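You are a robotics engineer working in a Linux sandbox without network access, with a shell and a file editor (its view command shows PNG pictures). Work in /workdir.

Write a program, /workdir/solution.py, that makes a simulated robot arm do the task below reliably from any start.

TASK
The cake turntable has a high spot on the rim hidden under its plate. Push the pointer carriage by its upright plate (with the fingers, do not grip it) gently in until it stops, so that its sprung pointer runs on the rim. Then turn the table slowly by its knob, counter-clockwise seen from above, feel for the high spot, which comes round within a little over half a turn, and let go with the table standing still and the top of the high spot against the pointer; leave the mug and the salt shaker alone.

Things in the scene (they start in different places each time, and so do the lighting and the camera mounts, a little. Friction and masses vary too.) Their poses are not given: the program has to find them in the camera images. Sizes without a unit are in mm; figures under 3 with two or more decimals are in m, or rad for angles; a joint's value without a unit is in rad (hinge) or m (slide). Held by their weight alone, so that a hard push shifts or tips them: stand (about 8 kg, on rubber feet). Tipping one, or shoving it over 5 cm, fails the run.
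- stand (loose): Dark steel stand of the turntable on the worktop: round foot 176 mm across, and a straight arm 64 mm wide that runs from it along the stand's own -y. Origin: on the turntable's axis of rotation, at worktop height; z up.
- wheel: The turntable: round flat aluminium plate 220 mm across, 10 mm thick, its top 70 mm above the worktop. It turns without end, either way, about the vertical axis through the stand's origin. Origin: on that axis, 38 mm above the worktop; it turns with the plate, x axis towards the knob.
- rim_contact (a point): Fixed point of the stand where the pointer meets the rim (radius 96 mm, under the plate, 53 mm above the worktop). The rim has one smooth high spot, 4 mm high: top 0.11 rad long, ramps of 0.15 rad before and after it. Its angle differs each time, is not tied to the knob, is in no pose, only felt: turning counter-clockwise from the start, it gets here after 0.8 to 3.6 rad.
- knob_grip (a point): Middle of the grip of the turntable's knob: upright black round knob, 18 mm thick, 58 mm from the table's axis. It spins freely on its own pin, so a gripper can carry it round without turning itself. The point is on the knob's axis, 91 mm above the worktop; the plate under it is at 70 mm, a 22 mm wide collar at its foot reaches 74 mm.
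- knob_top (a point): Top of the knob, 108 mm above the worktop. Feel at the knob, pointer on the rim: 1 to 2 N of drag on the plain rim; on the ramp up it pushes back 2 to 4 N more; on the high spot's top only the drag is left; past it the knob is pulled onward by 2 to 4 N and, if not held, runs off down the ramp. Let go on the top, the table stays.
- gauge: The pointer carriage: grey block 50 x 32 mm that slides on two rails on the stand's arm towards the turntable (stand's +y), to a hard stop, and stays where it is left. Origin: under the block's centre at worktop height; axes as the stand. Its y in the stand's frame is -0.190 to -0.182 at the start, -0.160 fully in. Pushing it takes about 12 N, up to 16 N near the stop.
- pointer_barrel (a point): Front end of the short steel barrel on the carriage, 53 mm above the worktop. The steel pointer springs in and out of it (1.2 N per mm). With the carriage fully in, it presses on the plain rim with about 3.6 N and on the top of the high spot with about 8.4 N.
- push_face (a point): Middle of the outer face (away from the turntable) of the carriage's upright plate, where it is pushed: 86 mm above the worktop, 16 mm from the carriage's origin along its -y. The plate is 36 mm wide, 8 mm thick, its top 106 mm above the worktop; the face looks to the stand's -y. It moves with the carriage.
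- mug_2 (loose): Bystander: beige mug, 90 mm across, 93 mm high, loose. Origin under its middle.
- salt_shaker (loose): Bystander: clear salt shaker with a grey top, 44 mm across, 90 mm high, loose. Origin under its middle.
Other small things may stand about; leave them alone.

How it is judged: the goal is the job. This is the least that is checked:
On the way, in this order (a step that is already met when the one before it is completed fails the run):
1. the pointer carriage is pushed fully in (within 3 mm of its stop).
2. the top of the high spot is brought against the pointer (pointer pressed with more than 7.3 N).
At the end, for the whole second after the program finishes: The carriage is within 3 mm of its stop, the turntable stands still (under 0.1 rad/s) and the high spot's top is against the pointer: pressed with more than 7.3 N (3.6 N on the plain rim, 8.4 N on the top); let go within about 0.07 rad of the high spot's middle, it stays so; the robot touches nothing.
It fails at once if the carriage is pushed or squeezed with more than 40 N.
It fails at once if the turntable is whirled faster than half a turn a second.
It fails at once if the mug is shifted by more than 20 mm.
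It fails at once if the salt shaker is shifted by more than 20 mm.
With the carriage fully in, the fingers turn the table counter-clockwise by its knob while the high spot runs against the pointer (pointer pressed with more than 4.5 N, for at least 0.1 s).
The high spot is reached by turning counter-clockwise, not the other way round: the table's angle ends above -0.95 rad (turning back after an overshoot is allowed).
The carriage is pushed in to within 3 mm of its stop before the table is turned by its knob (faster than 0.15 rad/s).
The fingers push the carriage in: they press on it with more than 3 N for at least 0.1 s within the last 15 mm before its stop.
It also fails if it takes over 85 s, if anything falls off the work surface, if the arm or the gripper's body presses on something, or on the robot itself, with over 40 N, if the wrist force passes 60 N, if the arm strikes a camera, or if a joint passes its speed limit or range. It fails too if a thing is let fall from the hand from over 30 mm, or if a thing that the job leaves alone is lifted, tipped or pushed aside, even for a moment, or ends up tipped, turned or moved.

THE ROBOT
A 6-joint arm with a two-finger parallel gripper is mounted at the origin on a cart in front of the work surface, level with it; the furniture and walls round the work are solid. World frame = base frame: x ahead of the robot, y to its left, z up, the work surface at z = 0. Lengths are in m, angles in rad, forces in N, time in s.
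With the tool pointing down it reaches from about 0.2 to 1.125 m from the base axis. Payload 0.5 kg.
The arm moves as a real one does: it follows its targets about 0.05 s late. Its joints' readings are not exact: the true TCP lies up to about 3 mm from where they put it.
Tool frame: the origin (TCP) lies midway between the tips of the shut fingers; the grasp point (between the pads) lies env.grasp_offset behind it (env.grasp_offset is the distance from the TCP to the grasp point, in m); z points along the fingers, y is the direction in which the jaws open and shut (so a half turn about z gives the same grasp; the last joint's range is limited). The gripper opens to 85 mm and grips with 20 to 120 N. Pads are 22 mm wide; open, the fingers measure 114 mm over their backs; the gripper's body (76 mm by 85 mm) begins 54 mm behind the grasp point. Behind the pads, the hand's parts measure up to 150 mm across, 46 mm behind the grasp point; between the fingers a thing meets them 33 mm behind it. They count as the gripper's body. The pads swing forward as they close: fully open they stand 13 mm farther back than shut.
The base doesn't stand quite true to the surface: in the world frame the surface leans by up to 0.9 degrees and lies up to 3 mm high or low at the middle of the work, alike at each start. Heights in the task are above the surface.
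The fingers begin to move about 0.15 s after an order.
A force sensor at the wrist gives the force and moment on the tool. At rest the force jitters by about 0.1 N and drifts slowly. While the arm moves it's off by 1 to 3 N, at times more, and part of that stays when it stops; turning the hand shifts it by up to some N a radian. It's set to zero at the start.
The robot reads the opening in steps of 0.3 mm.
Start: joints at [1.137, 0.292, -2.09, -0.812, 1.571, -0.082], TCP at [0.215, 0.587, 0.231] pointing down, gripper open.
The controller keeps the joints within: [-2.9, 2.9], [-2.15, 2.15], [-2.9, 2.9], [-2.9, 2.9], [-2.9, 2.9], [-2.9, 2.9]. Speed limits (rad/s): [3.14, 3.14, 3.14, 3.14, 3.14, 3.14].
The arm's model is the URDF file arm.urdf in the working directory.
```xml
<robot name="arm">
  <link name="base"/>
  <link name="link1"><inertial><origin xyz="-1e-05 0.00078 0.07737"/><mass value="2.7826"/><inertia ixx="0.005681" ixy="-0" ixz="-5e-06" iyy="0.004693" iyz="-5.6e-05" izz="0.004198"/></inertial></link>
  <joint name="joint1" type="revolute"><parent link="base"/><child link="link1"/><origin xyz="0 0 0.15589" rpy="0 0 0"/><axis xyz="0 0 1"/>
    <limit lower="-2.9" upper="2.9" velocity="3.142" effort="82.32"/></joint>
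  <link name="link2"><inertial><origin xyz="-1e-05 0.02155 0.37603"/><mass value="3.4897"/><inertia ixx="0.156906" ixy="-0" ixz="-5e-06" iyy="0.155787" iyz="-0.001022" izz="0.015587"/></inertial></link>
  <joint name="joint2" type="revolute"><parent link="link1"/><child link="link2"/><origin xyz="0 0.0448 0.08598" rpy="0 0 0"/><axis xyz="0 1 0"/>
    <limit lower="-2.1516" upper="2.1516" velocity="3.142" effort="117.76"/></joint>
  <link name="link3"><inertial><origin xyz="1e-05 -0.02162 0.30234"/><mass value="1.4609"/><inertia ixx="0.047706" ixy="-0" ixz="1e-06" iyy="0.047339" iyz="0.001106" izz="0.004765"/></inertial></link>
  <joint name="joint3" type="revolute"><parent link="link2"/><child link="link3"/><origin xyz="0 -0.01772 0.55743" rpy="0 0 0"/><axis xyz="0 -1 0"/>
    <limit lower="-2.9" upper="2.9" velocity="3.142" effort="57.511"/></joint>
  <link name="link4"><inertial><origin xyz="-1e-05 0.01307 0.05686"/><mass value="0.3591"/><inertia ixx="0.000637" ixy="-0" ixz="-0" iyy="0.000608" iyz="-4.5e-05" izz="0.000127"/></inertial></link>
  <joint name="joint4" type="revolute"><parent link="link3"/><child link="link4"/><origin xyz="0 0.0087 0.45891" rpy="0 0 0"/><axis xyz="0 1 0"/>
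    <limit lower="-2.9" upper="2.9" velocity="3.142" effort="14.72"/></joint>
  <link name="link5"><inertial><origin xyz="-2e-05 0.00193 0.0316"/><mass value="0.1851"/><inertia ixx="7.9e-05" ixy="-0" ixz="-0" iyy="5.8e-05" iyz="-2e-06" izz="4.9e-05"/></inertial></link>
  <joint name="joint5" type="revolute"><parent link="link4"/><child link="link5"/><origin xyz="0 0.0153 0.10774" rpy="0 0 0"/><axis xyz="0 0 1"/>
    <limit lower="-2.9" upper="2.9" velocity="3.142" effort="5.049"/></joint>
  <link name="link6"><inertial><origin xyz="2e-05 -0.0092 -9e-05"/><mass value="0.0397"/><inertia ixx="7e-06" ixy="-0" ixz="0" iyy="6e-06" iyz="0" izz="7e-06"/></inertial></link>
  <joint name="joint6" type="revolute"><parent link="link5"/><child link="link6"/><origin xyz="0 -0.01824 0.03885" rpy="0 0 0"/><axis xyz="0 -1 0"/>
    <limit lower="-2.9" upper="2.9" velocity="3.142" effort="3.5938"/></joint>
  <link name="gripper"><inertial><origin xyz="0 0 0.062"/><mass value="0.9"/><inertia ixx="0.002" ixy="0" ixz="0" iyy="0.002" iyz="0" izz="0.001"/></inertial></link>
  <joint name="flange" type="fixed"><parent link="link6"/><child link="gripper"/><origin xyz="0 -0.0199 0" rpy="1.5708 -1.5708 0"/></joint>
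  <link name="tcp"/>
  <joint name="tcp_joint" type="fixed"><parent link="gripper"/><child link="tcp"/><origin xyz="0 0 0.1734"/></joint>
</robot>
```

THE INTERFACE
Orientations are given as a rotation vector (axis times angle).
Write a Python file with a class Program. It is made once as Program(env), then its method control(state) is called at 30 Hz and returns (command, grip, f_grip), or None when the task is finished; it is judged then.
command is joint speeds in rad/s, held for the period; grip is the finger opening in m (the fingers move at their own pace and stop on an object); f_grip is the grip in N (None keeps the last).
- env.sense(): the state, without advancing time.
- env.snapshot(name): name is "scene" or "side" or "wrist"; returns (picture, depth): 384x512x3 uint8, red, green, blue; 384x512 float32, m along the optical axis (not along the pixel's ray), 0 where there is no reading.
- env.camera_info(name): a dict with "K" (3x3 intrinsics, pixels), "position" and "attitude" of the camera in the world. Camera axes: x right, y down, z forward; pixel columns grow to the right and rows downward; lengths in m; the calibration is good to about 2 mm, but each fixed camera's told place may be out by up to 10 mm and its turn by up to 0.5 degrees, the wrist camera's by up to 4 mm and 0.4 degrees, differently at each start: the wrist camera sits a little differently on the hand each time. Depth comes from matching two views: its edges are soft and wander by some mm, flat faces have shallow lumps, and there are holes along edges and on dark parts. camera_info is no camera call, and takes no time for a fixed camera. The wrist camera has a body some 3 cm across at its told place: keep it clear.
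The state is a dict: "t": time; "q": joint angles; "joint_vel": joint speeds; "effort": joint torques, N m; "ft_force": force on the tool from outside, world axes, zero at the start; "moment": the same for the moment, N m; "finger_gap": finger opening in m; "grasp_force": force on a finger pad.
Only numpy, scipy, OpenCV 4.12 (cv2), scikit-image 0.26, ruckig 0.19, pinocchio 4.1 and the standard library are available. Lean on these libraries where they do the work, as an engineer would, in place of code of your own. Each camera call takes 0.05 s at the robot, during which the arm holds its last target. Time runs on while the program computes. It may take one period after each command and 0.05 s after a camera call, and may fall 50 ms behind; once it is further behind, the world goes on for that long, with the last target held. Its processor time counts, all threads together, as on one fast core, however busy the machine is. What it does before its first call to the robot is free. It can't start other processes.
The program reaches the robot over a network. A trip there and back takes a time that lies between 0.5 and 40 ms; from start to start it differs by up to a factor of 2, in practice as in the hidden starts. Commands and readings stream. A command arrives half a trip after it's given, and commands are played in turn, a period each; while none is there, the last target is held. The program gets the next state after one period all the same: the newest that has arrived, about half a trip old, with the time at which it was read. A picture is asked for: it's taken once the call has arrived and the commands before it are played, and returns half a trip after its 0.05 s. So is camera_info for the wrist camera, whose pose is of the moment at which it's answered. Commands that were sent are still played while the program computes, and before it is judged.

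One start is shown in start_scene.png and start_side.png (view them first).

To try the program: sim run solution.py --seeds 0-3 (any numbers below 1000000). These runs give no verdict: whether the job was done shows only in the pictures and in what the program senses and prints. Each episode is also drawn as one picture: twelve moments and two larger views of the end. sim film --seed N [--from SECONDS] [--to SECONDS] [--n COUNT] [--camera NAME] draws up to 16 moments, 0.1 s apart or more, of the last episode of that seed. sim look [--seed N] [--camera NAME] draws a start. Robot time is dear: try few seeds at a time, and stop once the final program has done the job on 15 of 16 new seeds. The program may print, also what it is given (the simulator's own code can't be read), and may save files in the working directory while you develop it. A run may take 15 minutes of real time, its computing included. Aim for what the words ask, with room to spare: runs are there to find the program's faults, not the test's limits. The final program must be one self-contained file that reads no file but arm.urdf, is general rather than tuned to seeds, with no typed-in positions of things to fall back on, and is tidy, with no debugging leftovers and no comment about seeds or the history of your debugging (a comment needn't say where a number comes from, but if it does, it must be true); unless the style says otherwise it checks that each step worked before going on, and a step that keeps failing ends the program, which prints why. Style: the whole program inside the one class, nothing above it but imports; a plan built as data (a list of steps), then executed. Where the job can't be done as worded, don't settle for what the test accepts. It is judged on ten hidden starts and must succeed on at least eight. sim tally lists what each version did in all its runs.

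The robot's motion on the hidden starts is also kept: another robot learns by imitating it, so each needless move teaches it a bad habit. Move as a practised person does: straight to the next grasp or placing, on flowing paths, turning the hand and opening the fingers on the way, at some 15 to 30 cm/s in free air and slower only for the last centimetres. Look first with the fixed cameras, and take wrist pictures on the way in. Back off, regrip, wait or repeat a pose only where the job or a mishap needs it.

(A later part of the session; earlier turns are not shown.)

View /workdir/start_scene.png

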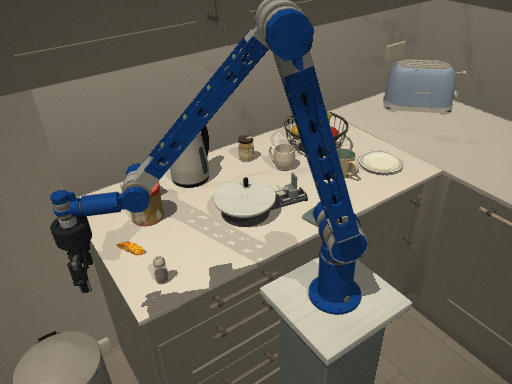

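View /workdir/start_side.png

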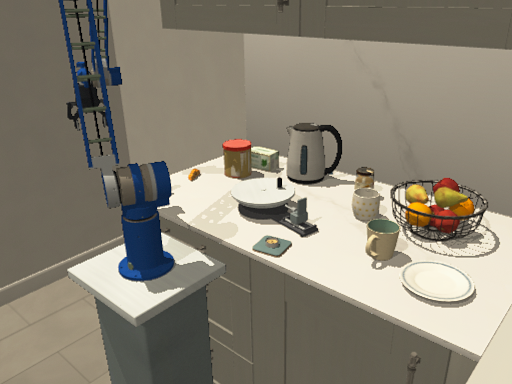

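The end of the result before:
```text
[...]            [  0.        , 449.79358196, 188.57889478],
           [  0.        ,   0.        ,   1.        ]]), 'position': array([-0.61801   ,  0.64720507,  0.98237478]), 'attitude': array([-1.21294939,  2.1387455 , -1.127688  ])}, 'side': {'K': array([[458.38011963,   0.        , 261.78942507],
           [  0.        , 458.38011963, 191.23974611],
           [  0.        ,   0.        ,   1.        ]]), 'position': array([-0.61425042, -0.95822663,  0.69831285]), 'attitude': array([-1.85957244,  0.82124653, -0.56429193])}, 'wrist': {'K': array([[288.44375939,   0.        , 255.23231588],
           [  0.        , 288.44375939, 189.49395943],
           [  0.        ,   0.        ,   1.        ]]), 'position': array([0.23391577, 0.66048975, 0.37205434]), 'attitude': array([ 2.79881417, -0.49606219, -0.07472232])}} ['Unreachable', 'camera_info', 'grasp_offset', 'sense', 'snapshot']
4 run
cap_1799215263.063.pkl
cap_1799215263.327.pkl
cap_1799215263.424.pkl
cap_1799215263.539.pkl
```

```bash
cd /workdir; cat > v.py <<'E'
import numpy as np,pickle,glob,cv2
from scipy.spatial.transform import Rotation as R
import pinocchio as pin
def cloud(c):
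    (im,d),i=c; K=i['K']; v,u=np.mgrid[:384,:512]
    P=np.stack([(u-K[0,2])/K[0,0]*d,(v-K[1,2])/K[1,1]*d,d],-1)
    return P@R.from_rotvec(i['attitude']).as_matrix().T+i['position'], d>0, im
def top(c,x0=0.1,y0=-0.6,x1=0.9,y1=0.6,res=.002,zm=.15):
    P,ok,im=cloud(c); P=P[ok]; C=im[ok]
    m=(P[:,2]>-.03)&(P[:,2]<.35); P=P[m];C=C[m]; o=np.argsort(P[:,2]);P=P[o];C=C[o]
    H=int((x1-x0)/res);W=int((y1-y0)/res); A=np.zeros((H,W,3),np.uint8);B=A.copy()
    r=((x1-P[:,0])/res).astype(int);q=((y1-P[:,1])/res).astype(int)
    col=cv2.applyColorMap(np.clip((P[:,2]+.01)/zm*255,0,255).astype(np.uint8)[:,None],cv2.COLORMAP_JET)[:,0]
    m=(r>=0)&(r<H)&(q>=0)&(q<W)
    A[r[m],q[m]]=C[m][:,::-1];B[r[m],q[m]]=col[m]
    return A,B
if __name__=='__main__':
    fs=sorted(glob.glob('data/cap*'))
    d=pickle.load(open(fs[0],'rb'))
    cv2.imwrite('m.png',np.vstack([np.hstack(top(d[n])) for n in('scene','side')]))
    rows=[]
    for n in('scene','side','wrist'):
        im,dd=d[n][0]; rows.append(np.hstack([im[...,::-1],cv2.applyColorMap(np.clip(dd*110,0,255).astype(np.uint8),cv2.COLORMAP_JET)]))
    cv2.imwrite('m2.png',np.vstack(rows))
    m=pin.buildModelFromUrdf('arm.urdf');D=m.createData();pin.framesForwardKinematics(m,D,d['state']['q']);T=D.oMf[m.getFrameId('tcp')]
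    print(T); i=d['wrist'][1]; print(T.inverse()*pin.SE3(R.from_rotvec(i['attitude']).as_matrix(),i['position']))
    for n in('scene','side'):
        P,ok,im=cloud(d[n]); m_=ok&(P[...,2]>.3)&(P[...,0]>.3)&(abs(P[...,1])<.3); p=P[m_]
        for z in np.arange(.3,1,.04):
            s=p[(p[:,2]>z)&(p[:,2]<z+.04)]
            if len(s):print(n,round(z,2),np.percentile(s[:,0],[1,20,50,99]).round(3))
E
python3 v.py
```

View /workdir/m.png

View /workdir/m2.png

```text
  R =
    0.344567     0.938761  -0.00109661
    0.938758    -0.344568  -0.00234075
 -0.00257526 -0.000222907    -0.999997
  p = 0.214993 0.585977 0.230141

  R =
 0.00104061   -0.955288   -0.295675
   0.999999 0.000732248  0.00115364
-0.00088555   -0.295676    0.955288
  p =    0.076102 -0.00794729   -0.142111

scene 0.3 [0.822 0.939 0.943 0.953]
scene 0.34 [0.919 0.94  0.944 0.954]
scene 0.38 [0.911 0.942 0.946 0.955]
scene 0.42 [0.542 0.928 0.94  0.951]
scene 0.46 [0.309 0.367 0.444 0.849]
scene 0.5 [0.326 0.397 0.469 0.698]
scene 0.54 [0.589 0.614 0.618 0.644]
scene 0.58 [0.602 0.615 0.617 0.624]
scene 0.62 [0.576 0.615 0.619 0.632]
scene 0.66 [0.581 0.623 0.626 0.633]
side 0.3 [0.948 0.954 0.958 0.969]
side 0.34 [0.947 0.954 0.957 0.967]
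side 0.38 [0.947 0.954 0.958 0.969]
side 0.42 [0.948 0.955 0.958 0.97 ]
side 0.46 [0.946 0.953 0.957 0.967]
side 0.5 [0.835 0.945 0.954 0.966]
side 0.54 [0.62  0.627 0.63  0.711]
side 0.58 [0.621 0.626 0.629 0.637]
side 0.62 [0.596 0.626 0.63  0.642]
side 0.66 [0.59  0.629 0.636 0.646]
```

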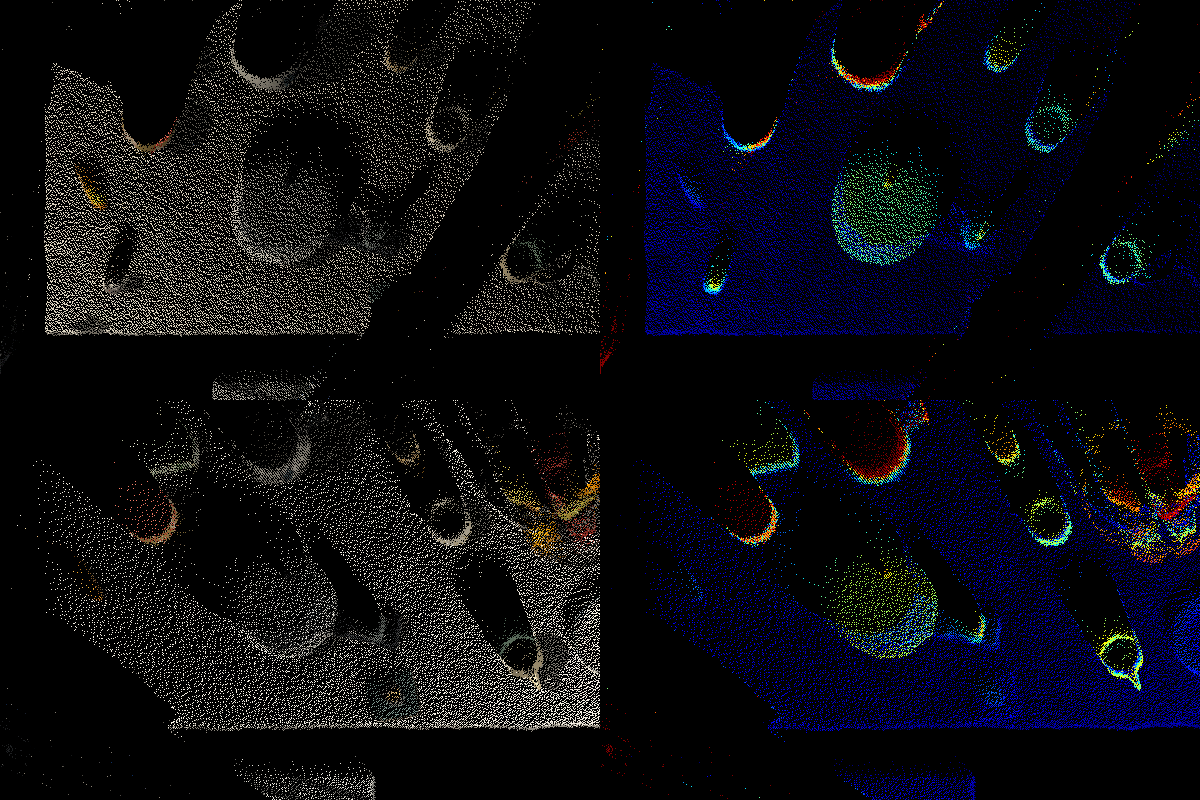

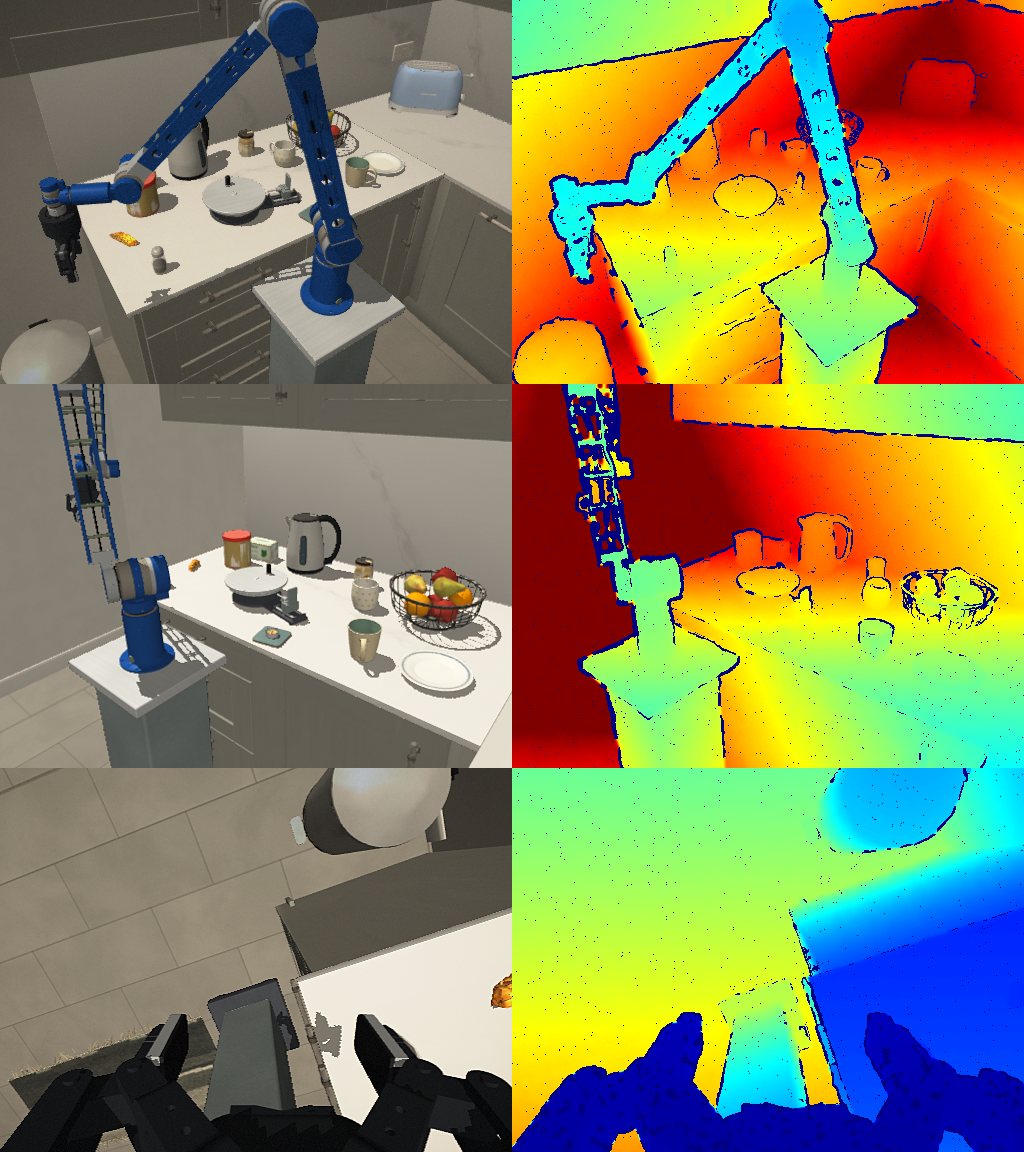

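```bash
cd /workdir; cat > core.py <<'E'
import cv2
import numpy as np
import pinocchio as pin
from scipy.interpolate import BSpline
from scipy.spatial.transform import Rotation
import pickle, time

class Program:
    DT = 1 / 30
    def __init__(self, env):
        self.env = env
        self.model = pin.buildModelFromUrdf("arm.urdf")
        self.data = self.model.createData()
        self.tcp = self.model.getFrameId("tcp")
        self.opening = 0.085
        self.log=[]; self.pics=[]
        self.runner = self.run()

    def control(self, state):
        self.state = state
        c = next(self.runner, None)
        self.log.append(dict(state, pos=self.pos.copy(), qc=self.q.copy()))
        if c is None:
            f=f'data/v_{time.time():.3f}.pkl'; print(f)
            pickle.dump((self.log,self.pics,self.centre,self.heading),open('/workdir/'+f,'wb'))
        return c

    def pose(self, q):
        pin.framesForwardKinematics(self.model, self.data, q)
        return self.data.oMf[self.tcp].copy()

    def command(self, pos, yaw):
        c, s = np.cos(yaw), np.sin(yaw)
        goal = pin.SE3(np.array([[c, s, 0], [s, -c, 0], [0, 0, -1.0]]), np.asarray(pos, float))
        q = self.q.copy()
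        for _ in range(3):
            error = pin.log6(self.pose(q).actInv(goal)).vector
            jac = pin.computeFrameJacobian(self.model, self.data, q, self.tcp)
            q += np.linalg.solve(jac.T @ jac + 1e-6 * np.eye(6), jac.T @ error)
        speed = np.clip((q - self.q) / self.DT, -2, 2)
        self.q = self.q + speed * self.DT
        self.pos, self.yaw = np.array(pos, float), yaw
        return speed, self.opening, 25.0

    def glide(self, points, yaw, v=0.28):
        p0=self.pos.copy(); y0=self.yaw; L=np.linalg.norm(points-p0); n=int((L/v*1.25+.3)/self.DT)
        t=np.linspace(0,1,n+1); w=np.clip(np.minimum(t,1-t)/.22,0,1); w=w*w*(3-2*w); s=np.cumsum(w)/w.sum()
        for a in s: yield self.command(p0+(points-p0)*a,y0+(yaw-y0)*a)

    def view(self, name):
        picture, depth = self.env.snapshot(name)
        info = self.env.camera_info(name)
        self.pics.append(((picture,depth),info,self.env.sense()))
        return dict(grey=picture.mean(axis=2).astype(np.float32), depth=depth, K=info["K"], at=np.array(info["position"]),
                    rot=Rotation.from_rotvec(info["attitude"]).as_matrix())

    @staticmethod
    def cloud(view):
        v, u = np.nonzero(view["depth"] > 0)
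        rays = np.c_[u, v, np.ones(len(u))] @ np.linalg.inv(view["K"]).T
        return (rays * view["depth"][v, u, None]) @ view["rot"].T + view["at"], view["grey"][v, u]

    def survey(self, views):
        cell=0.005
        xs, ys = np.arange(0.2,1.0,cell), np.arange(-0.7,0.7,cell)
        grid=np.stack(np.meshgrid(xs,ys,[0.07],indexing='ij'),-1)[:,:,0]
        level=np.zeros(grid.shape[:2],np.float32)
        for w in views:
            cam=(grid-w['at'])@w['rot']; uv=(cam@w['K'].T/cam[...,2:]).astype(np.float32)
            d=cv2.remap(w['depth'],uv[...,0],uv[...,1],cv2.INTER_NEAREST)
            z=w['at'][2]+(0.07-w['at'][2])*d/cam[...,2]
            level+=(abs(z-0.07)<0.022)/len(views)
        r=np.hypot(*np.mgrid[-28:29,-28:29])*cell
        disc=r<0.11; ring=(r>0.115)&(r<0.14)
        score=cv2.filter2D(level,-1,disc/disc.sum()-ring/ring.sum())
        c=grid[np.unravel_index(score.argmax(),score.shape)]
        P,G=(np.concatenate(a) for a in zip(*map(self.cloud,views)))
        rel=P[:,:2]-c[:2]; r=np.hypot(*rel.T)
        near=(r>0.125)&(r<0.24)&(P[:,2]<0.125)&(P[:,2]>-.02)
        rel,z,g,r=rel[near],P[near,2],G[near],r[near]
        dark=g<0.5*np.median(g)
        best=[]
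        A=np.arange(-np.pi,np.pi,0.02)
        for a in A:
            y=rel@[np.cos(a),np.sin(a)]; x=rel@[-np.sin(a),np.cos(a)]
            m=(y<0)&(abs(x)<0.032)
            best.append(((m&dark&(z<.05)).sum(),(m&(z>.04)&(y>-.21)&(y<-.15)).sum()))
        best=np.array(best,float)
        s=np.sqrt(best.prod(1))
        h=A[s.argmax()]
        print(c,score.max().round(2),'heading',h.round(2),best[s.argmax()],'2nd',s[abs(A-h)>.6].max()/s.max())
        return c,h

    def run(self):
        self.q=self.state['q'].copy(); T=self.pose(self.q); self.pos=T.translation.copy(); self.yaw=np.arctan2(T.rotation[1,0],T.rotation[0,0])
        self.centre,self.heading=self.survey([self.view('scene'),self.view('side')])
        u=np.array([np.cos(self.heading),np.sin(self.heading),0])
        yield from self.glide(self.centre-0.08*u+[0,0,0.15],self.heading)
        for i in range(3): yield self.command(self.pos,self.yaw)
        self.view('wrist')
        for i in range(10): yield self.command(self.pos,self.yaw)
        if CIRC:
            c=self.pos-[.058,0,0]; a=0
            while a<3.6:
                a+=.35*self.DT
                yield self.command(c+.058*np.array([np.cos(a),np.sin(a),0]),self.yaw)
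            for i in range(20): yield self.command(self.pos,self.yaw)
CIRC=True
E
cat > t.py <<'E'
import core,pickle,glob,numpy as np
class E:
    def __init__(s,d): s.d=d
    def snapshot(s,n): return s.d[n][0]
    def camera_info(s,n): return s.d[n][1]
    def sense(s): return None
for f in sorted(glob.glob('data/cap*')):
    p=core.Program(E(pickle.load(open(f,'rb')))); p.survey([p.view('scene'),p.view('side')])
E
python3 t.py
```

```text
[0.475 0.03  0.07 ] 0.78 heading 1.34 [683. 318.] 2nd 0.01743203366431952
[0.48 0.11 0.07] 0.71 heading 1.88 [632. 199.] 2nd 0.5201401415087352
[0.465 0.01  0.07 ] 0.83 heading 1.36 [731. 247.] 2nd 0.0
[0.465 0.01  0.07 ] 0.8 heading 1.7 [702. 261.] 2nd 0.0
```

```bash
cd /workdir; sim run core.py --seeds 0-2; sed 's/CIRC=True/CIRC=False/' core.py > core2.py; sim run core2.py --seeds 3-7
```

```text
seed 0: ran (16.33 s, 0.05 s of it while the program computed)
  peaks (forces smoothed over 0.04 s; joint_speed as a share of its limit): {'wrist_N': 0.54, 'joint_speed': 0.23}
  printed:
    [0.465 0.01  0.07 ] 0.83 heading 1.36 [731. 247.] 2nd 0.0
    data/v_1799215493.319.pkl
seed 1: ran (15.95 s)
  peaks (forces smoothed over 0.04 s; joint_speed as a share of its limit): {'wrist_N': 0.61, 'joint_speed': 0.27}
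  printed:
    [0.48 0.11 0.07] 0.71 heading 1.88 [632. 199.] 2nd 0.5201401415087352
    data/v_1799215491.275.pkl
seed 2: ran (16.23 s, 0.05 s of it while the program computed)
  peaks (forces smoothed over 0.04 s; joint_speed as a share of its limit): {'wrist_N': 0.57, 'joint_speed': 0.22}
  printed:
    [0.475 0.03  0.07 ] 0.78 heading 1.34 [683. 318.] 2nd 0.01743203366431952
    data/v_1799215490.883.pkl
seed 0 drawn, picture: /workdir/pics/film_7_0.png
seed 1 drawn, picture: /workdir/pics/film_7_1.png
seed 2 drawn, picture: /workdir/pics/film_7_2.png
3 run
seed 3: ran (5.44 s, 0.09 s of it while the program computed)
  peaks (forces smoothed over 0.04 s; joint_speed as a share of its limit): {'wrist_N': 0.54, 'joint_speed': 0.26}
  printed:
    [0.465 0.01  0.07 ] 0.8 heading 1.7 [702. 261.] 2nd 0.0
    data/v_1799215528.880.pkl
seed 4: ran (5.2 s, 0.05 s of it while the program computed)
  peaks (forces smoothed over 0.04 s; joint_speed as a share of its limit): {'wrist_N': 0.57, 'joint_speed': 0.21}
  printed:
    [0.485 0.055 0.07 ] 0.75 heading 1.36 [712. 296.] 2nd 0.023257689773852494
    data/v_1799215529.312.pkl
seed 5: ran (5.1 s, 0.08 s of it while the program computed)
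  peaks (forces smoothed over 0.04 s; joint_speed as a share of its limit): {'wrist_N': 0.6, 'joint_speed': 0.22}
  printed:
    [0.495 0.095 0.07 ] 0.86 heading 1.44 [689. 344.] 2nd 0.4645652514474857
    data/v_1799215529.072.pkl
seed 6: ran (5.28 s)
  peaks (forces smoothed over 0.04 s; joint_speed as a share of its limit): {'wrist_N': 0.56, 'joint_speed': 0.23}
  printed:
    [0.495 0.03  0.07 ] 0.86 heading 1.48 [636. 345.] 2nd 0.012985621996445994
    data/v_1799215532.603.pkl
seed 7: ran (4.92 s)
  peaks (forces smoothed over 0.04 s; joint_speed as a share of its limit): {'wrist_N': 0.63, 'joint_speed': 0.22}
  printed:
    [0.47  0.105 0.07 ] 0.88 heading 1.46 [721. 256.] 2nd 0.22432283675576273
    data/v_1799215553.227.pkl
seed 3 drawn, picture: /workdir/pics/film_12_3.png
seed 4 drawn, picture: /workdir/pics/film_12_4.png
seed 5 drawn, picture: /workdir/pics/film_12_5.png
seed 6 drawn, picture: /workdir/pics/film_12_6.png
seed 7 drawn, picture: /workdir/pics/film_12_7.png
5 run
```

```bash
cd /workdir; cat > plot.py <<'E'
import numpy as np,cv2
def panel(x,ys,title='',W=1000,H=220,yl=None):
    A=np.full((H,W,3),255,np.uint8); x=np.asarray(x); ys=np.asarray(ys).reshape(len(x),-1)
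    lo,hi=yl or (ys.min(),ys.max()); hi+=1e-9
    X=lambda v:(50+(v-x.min())/(np.ptp(x)+1e-9)*(W-60)); Y=lambda v:(H-20-(v-lo)/(hi-lo)*(H-35))
    def ticks(a,b,n):
        s=10**np.floor(np.log10((b-a)/n)); s*=min(k for k in(1,2,5,10) if (b-a)/(s*k)<=n); return np.arange(np.ceil(a/s)*s,b,s)
    for v in ticks(lo,hi,8): cv2.line(A,(50,int(Y(v))),(W,int(Y(v))),(225,)*3); cv2.putText(A,f'{v:.3g}'if abs(v)>1e-9 else '0',(2,int(Y(v))+4),0,.38,(0,0,0))
    for v in ticks(x.min(),x.max(),20): cv2.line(A,(int(X(v)),0),(int(X(v)),H-20),(225,)*3); cv2.putText(A,f'{v:.3g}',(int(X(v))-8,H-5),0,.38,(0,0,0))
    for y,c in zip(ys.T,[(0,0,220),(0,160,0),(220,0,0),(0,0,0),(200,0,200),(0,180,220)]):
        cv2.polylines(A,[np.c_[X(x),Y(y)].astype(np.int32)],False,c,1,cv2.LINE_AA)
    cv2.putText(A,title,(60,12),0,.45,(0,0,0)); return A
E
python3 - <<'E'
import pickle,glob,cv2,numpy as np
from plot import *
import core
p=core.Program(None)
fs=sorted(glob.glob('data/v_*')); D=[pickle.load(open(f,'rb')) for f in fs]
ims=[d[1][2][0][0][...,::-1] for d in D]
dd=cv2.applyColorMap(np.clip((D[0][1][2][0][1]-.2)*1000,0,255).astype(np.uint8),cv2.COLORMAP_JET)
ims.append(dd)
cv2.imwrite('m.png',np.vstack([np.hstack(ims[i:i+3]) for i in (0,3,6)]))
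o=[]
for d in D[:3]:
    L=d[0]; t=[l['t'] for l in L]
    o.append(panel(t,[l['ft_force'] for l in L],'F'))
o.append(panel(t,[l['moment'] for l in L],'M'))
o.append(panel(t,[(p.pose(l['q']).translation-l['pos'])*1e3 for l in L],'err',yl=(-5,5)))
cv2.imwrite('m2.png',np.vstack(o))
E
```

View /workdir/m.png

View /workdir/m2.png

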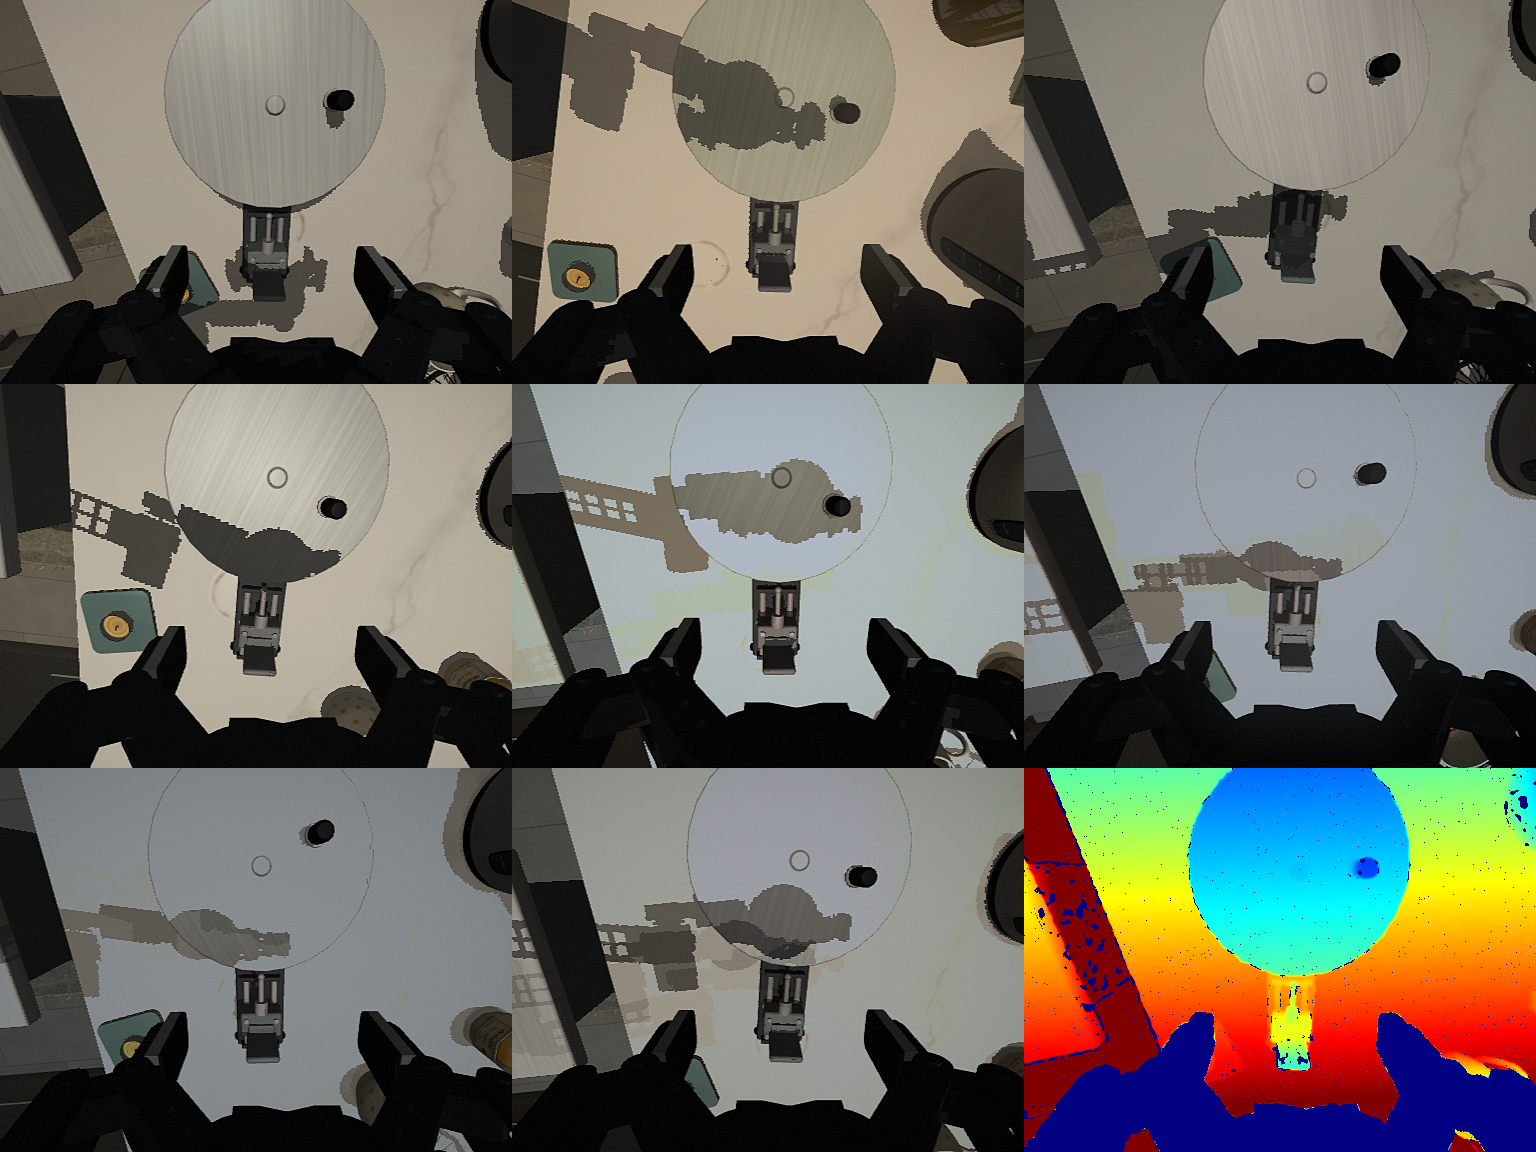

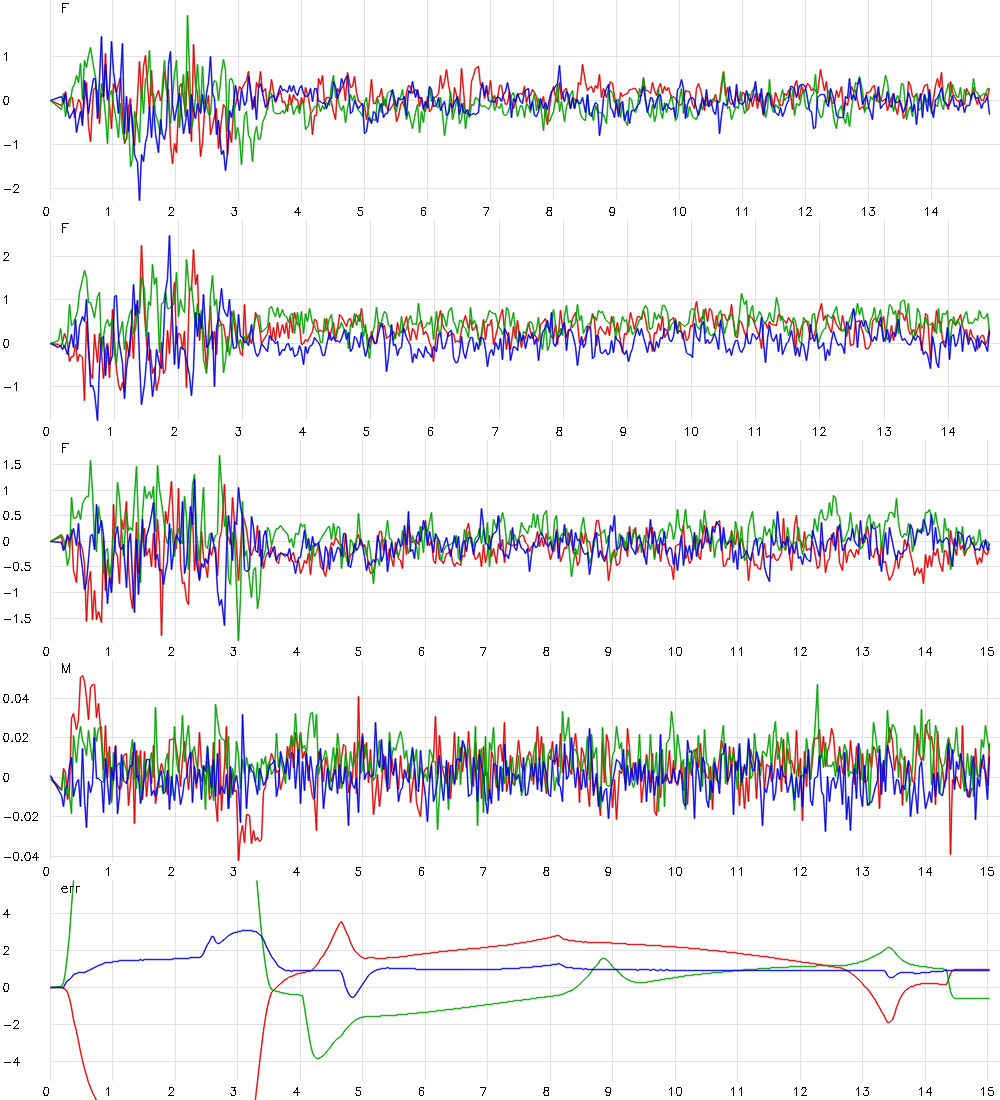

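```bash
cd /workdir; cat > w.py <<'E'
import pickle,glob,cv2,numpy as np,time
from scipy.spatial.transform import Rotation
from scipy.optimize import least_squares
import core
p=core.Program(None)
out=[]
for f in sorted(glob.glob('data/v_*')):
    L,pics,c0,h0=pickle.load(open(f,'rb'))
    (im,depth),info,st=pics[2]
    w=dict(grey=im.mean(2).astype(np.float32),depth=depth,K=info['K'],at=info['position'],rot=Rotation.from_rotvec(info['attitude']).as_matrix())
    P,G=p.cloud(w)
    r=np.hypot(*(P[:,:2]-c0[:2]).T)
    def plane(Q):
        A=np.c_[Q[:,:2]-c0[:2],np.ones(len(Q))]; k=abs(Q[:,2]-np.median(Q[:,2]))<.008
        for _ in range(3):
            co=np.linalg.lstsq(A[k],Q[k,2],rcond=None)[0]; k=abs(A@co-Q[:,2])<.003
        return co
    co=plane(P[r<.09]); cw=plane(P[(r>.12)&(r<.25)&(P[:,2]<.02)])
    H=P[:,2]-np.c_[P[:,:2]-c0[:2],np.ones(len(P))]@co+.07
    def proj(X):
        cam=(X-w['at'])@w['rot']; return (cam@w['K'].T/cam[...,2:])[...,:2].astype(np.float32)
    def lift(xy,h=0): return np.concatenate([xy,((xy-c0[:2])@co[:2]+co[2]+h)[...,None]],-1)
    m=(abs(H-.07)<.006)&(r<.14)
    ang=np.arctan2(*(P[m,:2]-c0[:2]).T[::-1]); b=((ang+np.pi)/(2*np.pi)*120).astype(int)
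    E=np.array([P[m][b==i][r[m][b==i].argmax()] for i in np.unique(b)]); uv=proj(E); E=E[uv[:,1]>4]
    s=least_squares(lambda x:np.hypot(*(E[:,:2]-x[:2]).T)-x[2],[*c0[:2],.11],loss='soft_l1',f_scale=.001).x
    # colour edge
    A=np.linspace(0,2*np.pi,180,endpoint=False); rr=np.arange(.103,.117,.00025); U=np.c_[np.cos(A),np.sin(A)]
    uv=proj(lift(s[:2]+U[:,None]*rr[None,:,None])); g=cv2.remap(w['grey'],uv[...,0],uv[...,1],cv2.INTER_LINEAR)
    e=abs(g[:,4:]-g[:,:-4]); ok=uv[...,1].min(1)>1; Ec=(s[:2]+U*rr[e.argmax(1)+2,None])[ok]
    s2=least_squares(lambda x:np.hypot(*(Ec-x[:2]).T)-x[2],s,loss='cauchy',f_scale=.0005).x
    c=s2[:2]; r=np.hypot(*(P[:,:2]-c).T)
    kd=P[(r<.08)&(H>.098)&(H<.12)]; kd0=np.median(kd[:,:2],0); kd1=kd[:,:2].mean(0)
    uv=proj(lift(kd0,.021)); v,u=np.mgrid[:384,:512]; win=np.hypot(u-uv[0],v-uv[1])<22
    core_=np.median(w['grey'][np.hypot(u-uv[0],v-uv[1])<5]); 
    blob=win&(w['grey']<core_+14); blob=cv2.morphologyEx(blob.astype(np.uint8),cv2.MORPH_OPEN,np.ones((5,5)))>0
    ray=w['rot']@np.linalg.solve(w['K'],[u[blob].mean(),v[blob].mean(),1]); kc=(w['at']+ray*(lift(kd0,.022)[2]-w['at'][2])/ray[2])[:2]
    rel=P[:,:2]-c; y=rel@[np.cos(h0),np.sin(h0)]; x=rel@[np.sin(h0),-np.cos(h0)]
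    m=(H>.085)&(H<.115)&(y<-.15)&(y>-.23)&(abs(x)<.06)
    m2=(H>.035)&(H<.075)&(y<-.15)&(y>-.23)&(abs(x)<.06)
    print('co',(co*1e3).round(1),(cw*1e3).round(1),'c',((s-[*c0[:2],0])*1e3).round(1),((s2-s)*1e3).round(1),'knob r',(np.hypot(*(kd1-c))*1e3).round(1),(np.hypot(*(kc-c))*1e3).round(1),((kc-kd1)*1e3).round(1),len(kd),core_.round(),np.percentile(H[(r<.08)&(H>.098)],50).round(4))
    print('     plate',m.sum(),(np.percentile(x[m],[3,50,97])*1e3).round(1),(np.percentile(y[m],[3,50,97])*1e3).round(1),(np.percentile(x[m2],[3,97])*1e3).round(1))
    I=cv2.resize(im[...,::-1],None,fx=2,fy=2,interpolation=cv2.INTER_CUBIC); I=(255*(I/255)**.6).astype(np.uint8)
    def dr(X,col): 
        for q in proj(X): cv2.circle(I,tuple(int(round(a*2+.5)) for a in q),1,col,-1)
    dr(lift(c+.11*U[::4]),(0,0,255));dr(lift(c+.009*U[::20],.002),(0,0,255));dr(lift(kc+.009*U[::15],.038),(0,255,0));dr(lift(kc+.009*U[::15],.004),(255,0,0))
    out.append(I[:640,320:820])
cv2.imwrite('m.png',np.vstack([np.hstack(out[:4]),np.hstack(out[4:8])]))
E
python3 w.py
```

View /workdir/m.png

```text
co [-7.9  3.4 65.6] [-8.2  3.5 -4.8] c [ 10.7 -10.9 109.2] [-0.4  0.2 -0.1] knob r 57.2 58.4 [ 1.1 -0.3] 309 11.0 0.3058
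     plate 399 [-19.5  -4.1  12. ] [-213.3 -197.5 -195.7] [-28.  18.]
co [-12.2   1.8  67.3] [-12.6   1.8  -2.9] c [  9.5   1.8 108.9] [-0.  -0.4 -0. ] knob r 56.9 58.1 [1.2 0.2] 333 40.0 0.3068
     plate 463 [-24.   -7.9   7.1] [-204.4 -191.8 -190.1] [-31.   14.3]
co [-17.    3.9  68.7] [-17.2   4.1  -1.4] c [ 31.1   5.9 108.5] [ 0.1 -0.6 -0.6] knob r 55.8 57.6 [1.7 0.3] 378 6.0 0.3087
     plate 482 [-32.3 -16.7  -1.3] [-204.5 -192.  -190.3] [-38.8   5.3]
co [-14.1   2.5  67.7] [-14.4   2.2  -2.6] c [ 14.2   4.2 109.3] [ 0.2 -0.7 -0.8] knob r 55.6 52.3 [-3.5  0.3] 258 10.0 0.3077
     plate 476 [-33.5 -17.5  -1.1] [-204.1 -194.1 -192. ] [-39.1   6.5]
co [-11.2   3.9  63.9] [-11.3   4.   -6.5] c [  7.9   1.7 109.3] [ 0.2 -0.3 -0.5] knob r 56.3 54.0 [-2.6  0.3] 262 7.0 0.3116
     plate 470 [-17.9  -2.1  14.1] [-203.9 -195.8 -194.7] [-25.4  21.1]
co [-12.9   2.2  63.1] [-13.4   2.2  -7.2] c [ 20.4  -2.  109. ] [-0.  -0.6 -0.5] knob r 55.8 57.5 [ 1.7 -0.2] 295 29.0 0.3105
     plate 459 [-24.9  -9.9   6. ] [-199.3 -191.7 -190.1] [-31.9  13.8]
co [-13.7   2.6  69.6] [-13.9   2.2  -0.5] c [ -1.2  -1.4 108.7] [ 0.3 -0.4 -0.3] knob r 56.8 58.0 [0.8 1. ] 337 22.0 0.306
     plate 493 [-13.8   2.3  17.9] [-202.  -192.2 -190.7] [-22.   23.8]
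co [-10.2  -0.5  67. ] [-10.7  -0.5  -3.4] c [ 24.9   0.8 109.2] [-0.1 -0.1 -0.5] knob r 56.4 53.8 [-2.5  0.7] 339 7.0 0.3067
     plate 465 [-27.5 -10.5   4.4] [-212.  -198.7 -196.7] [-34.1  11.3]
```

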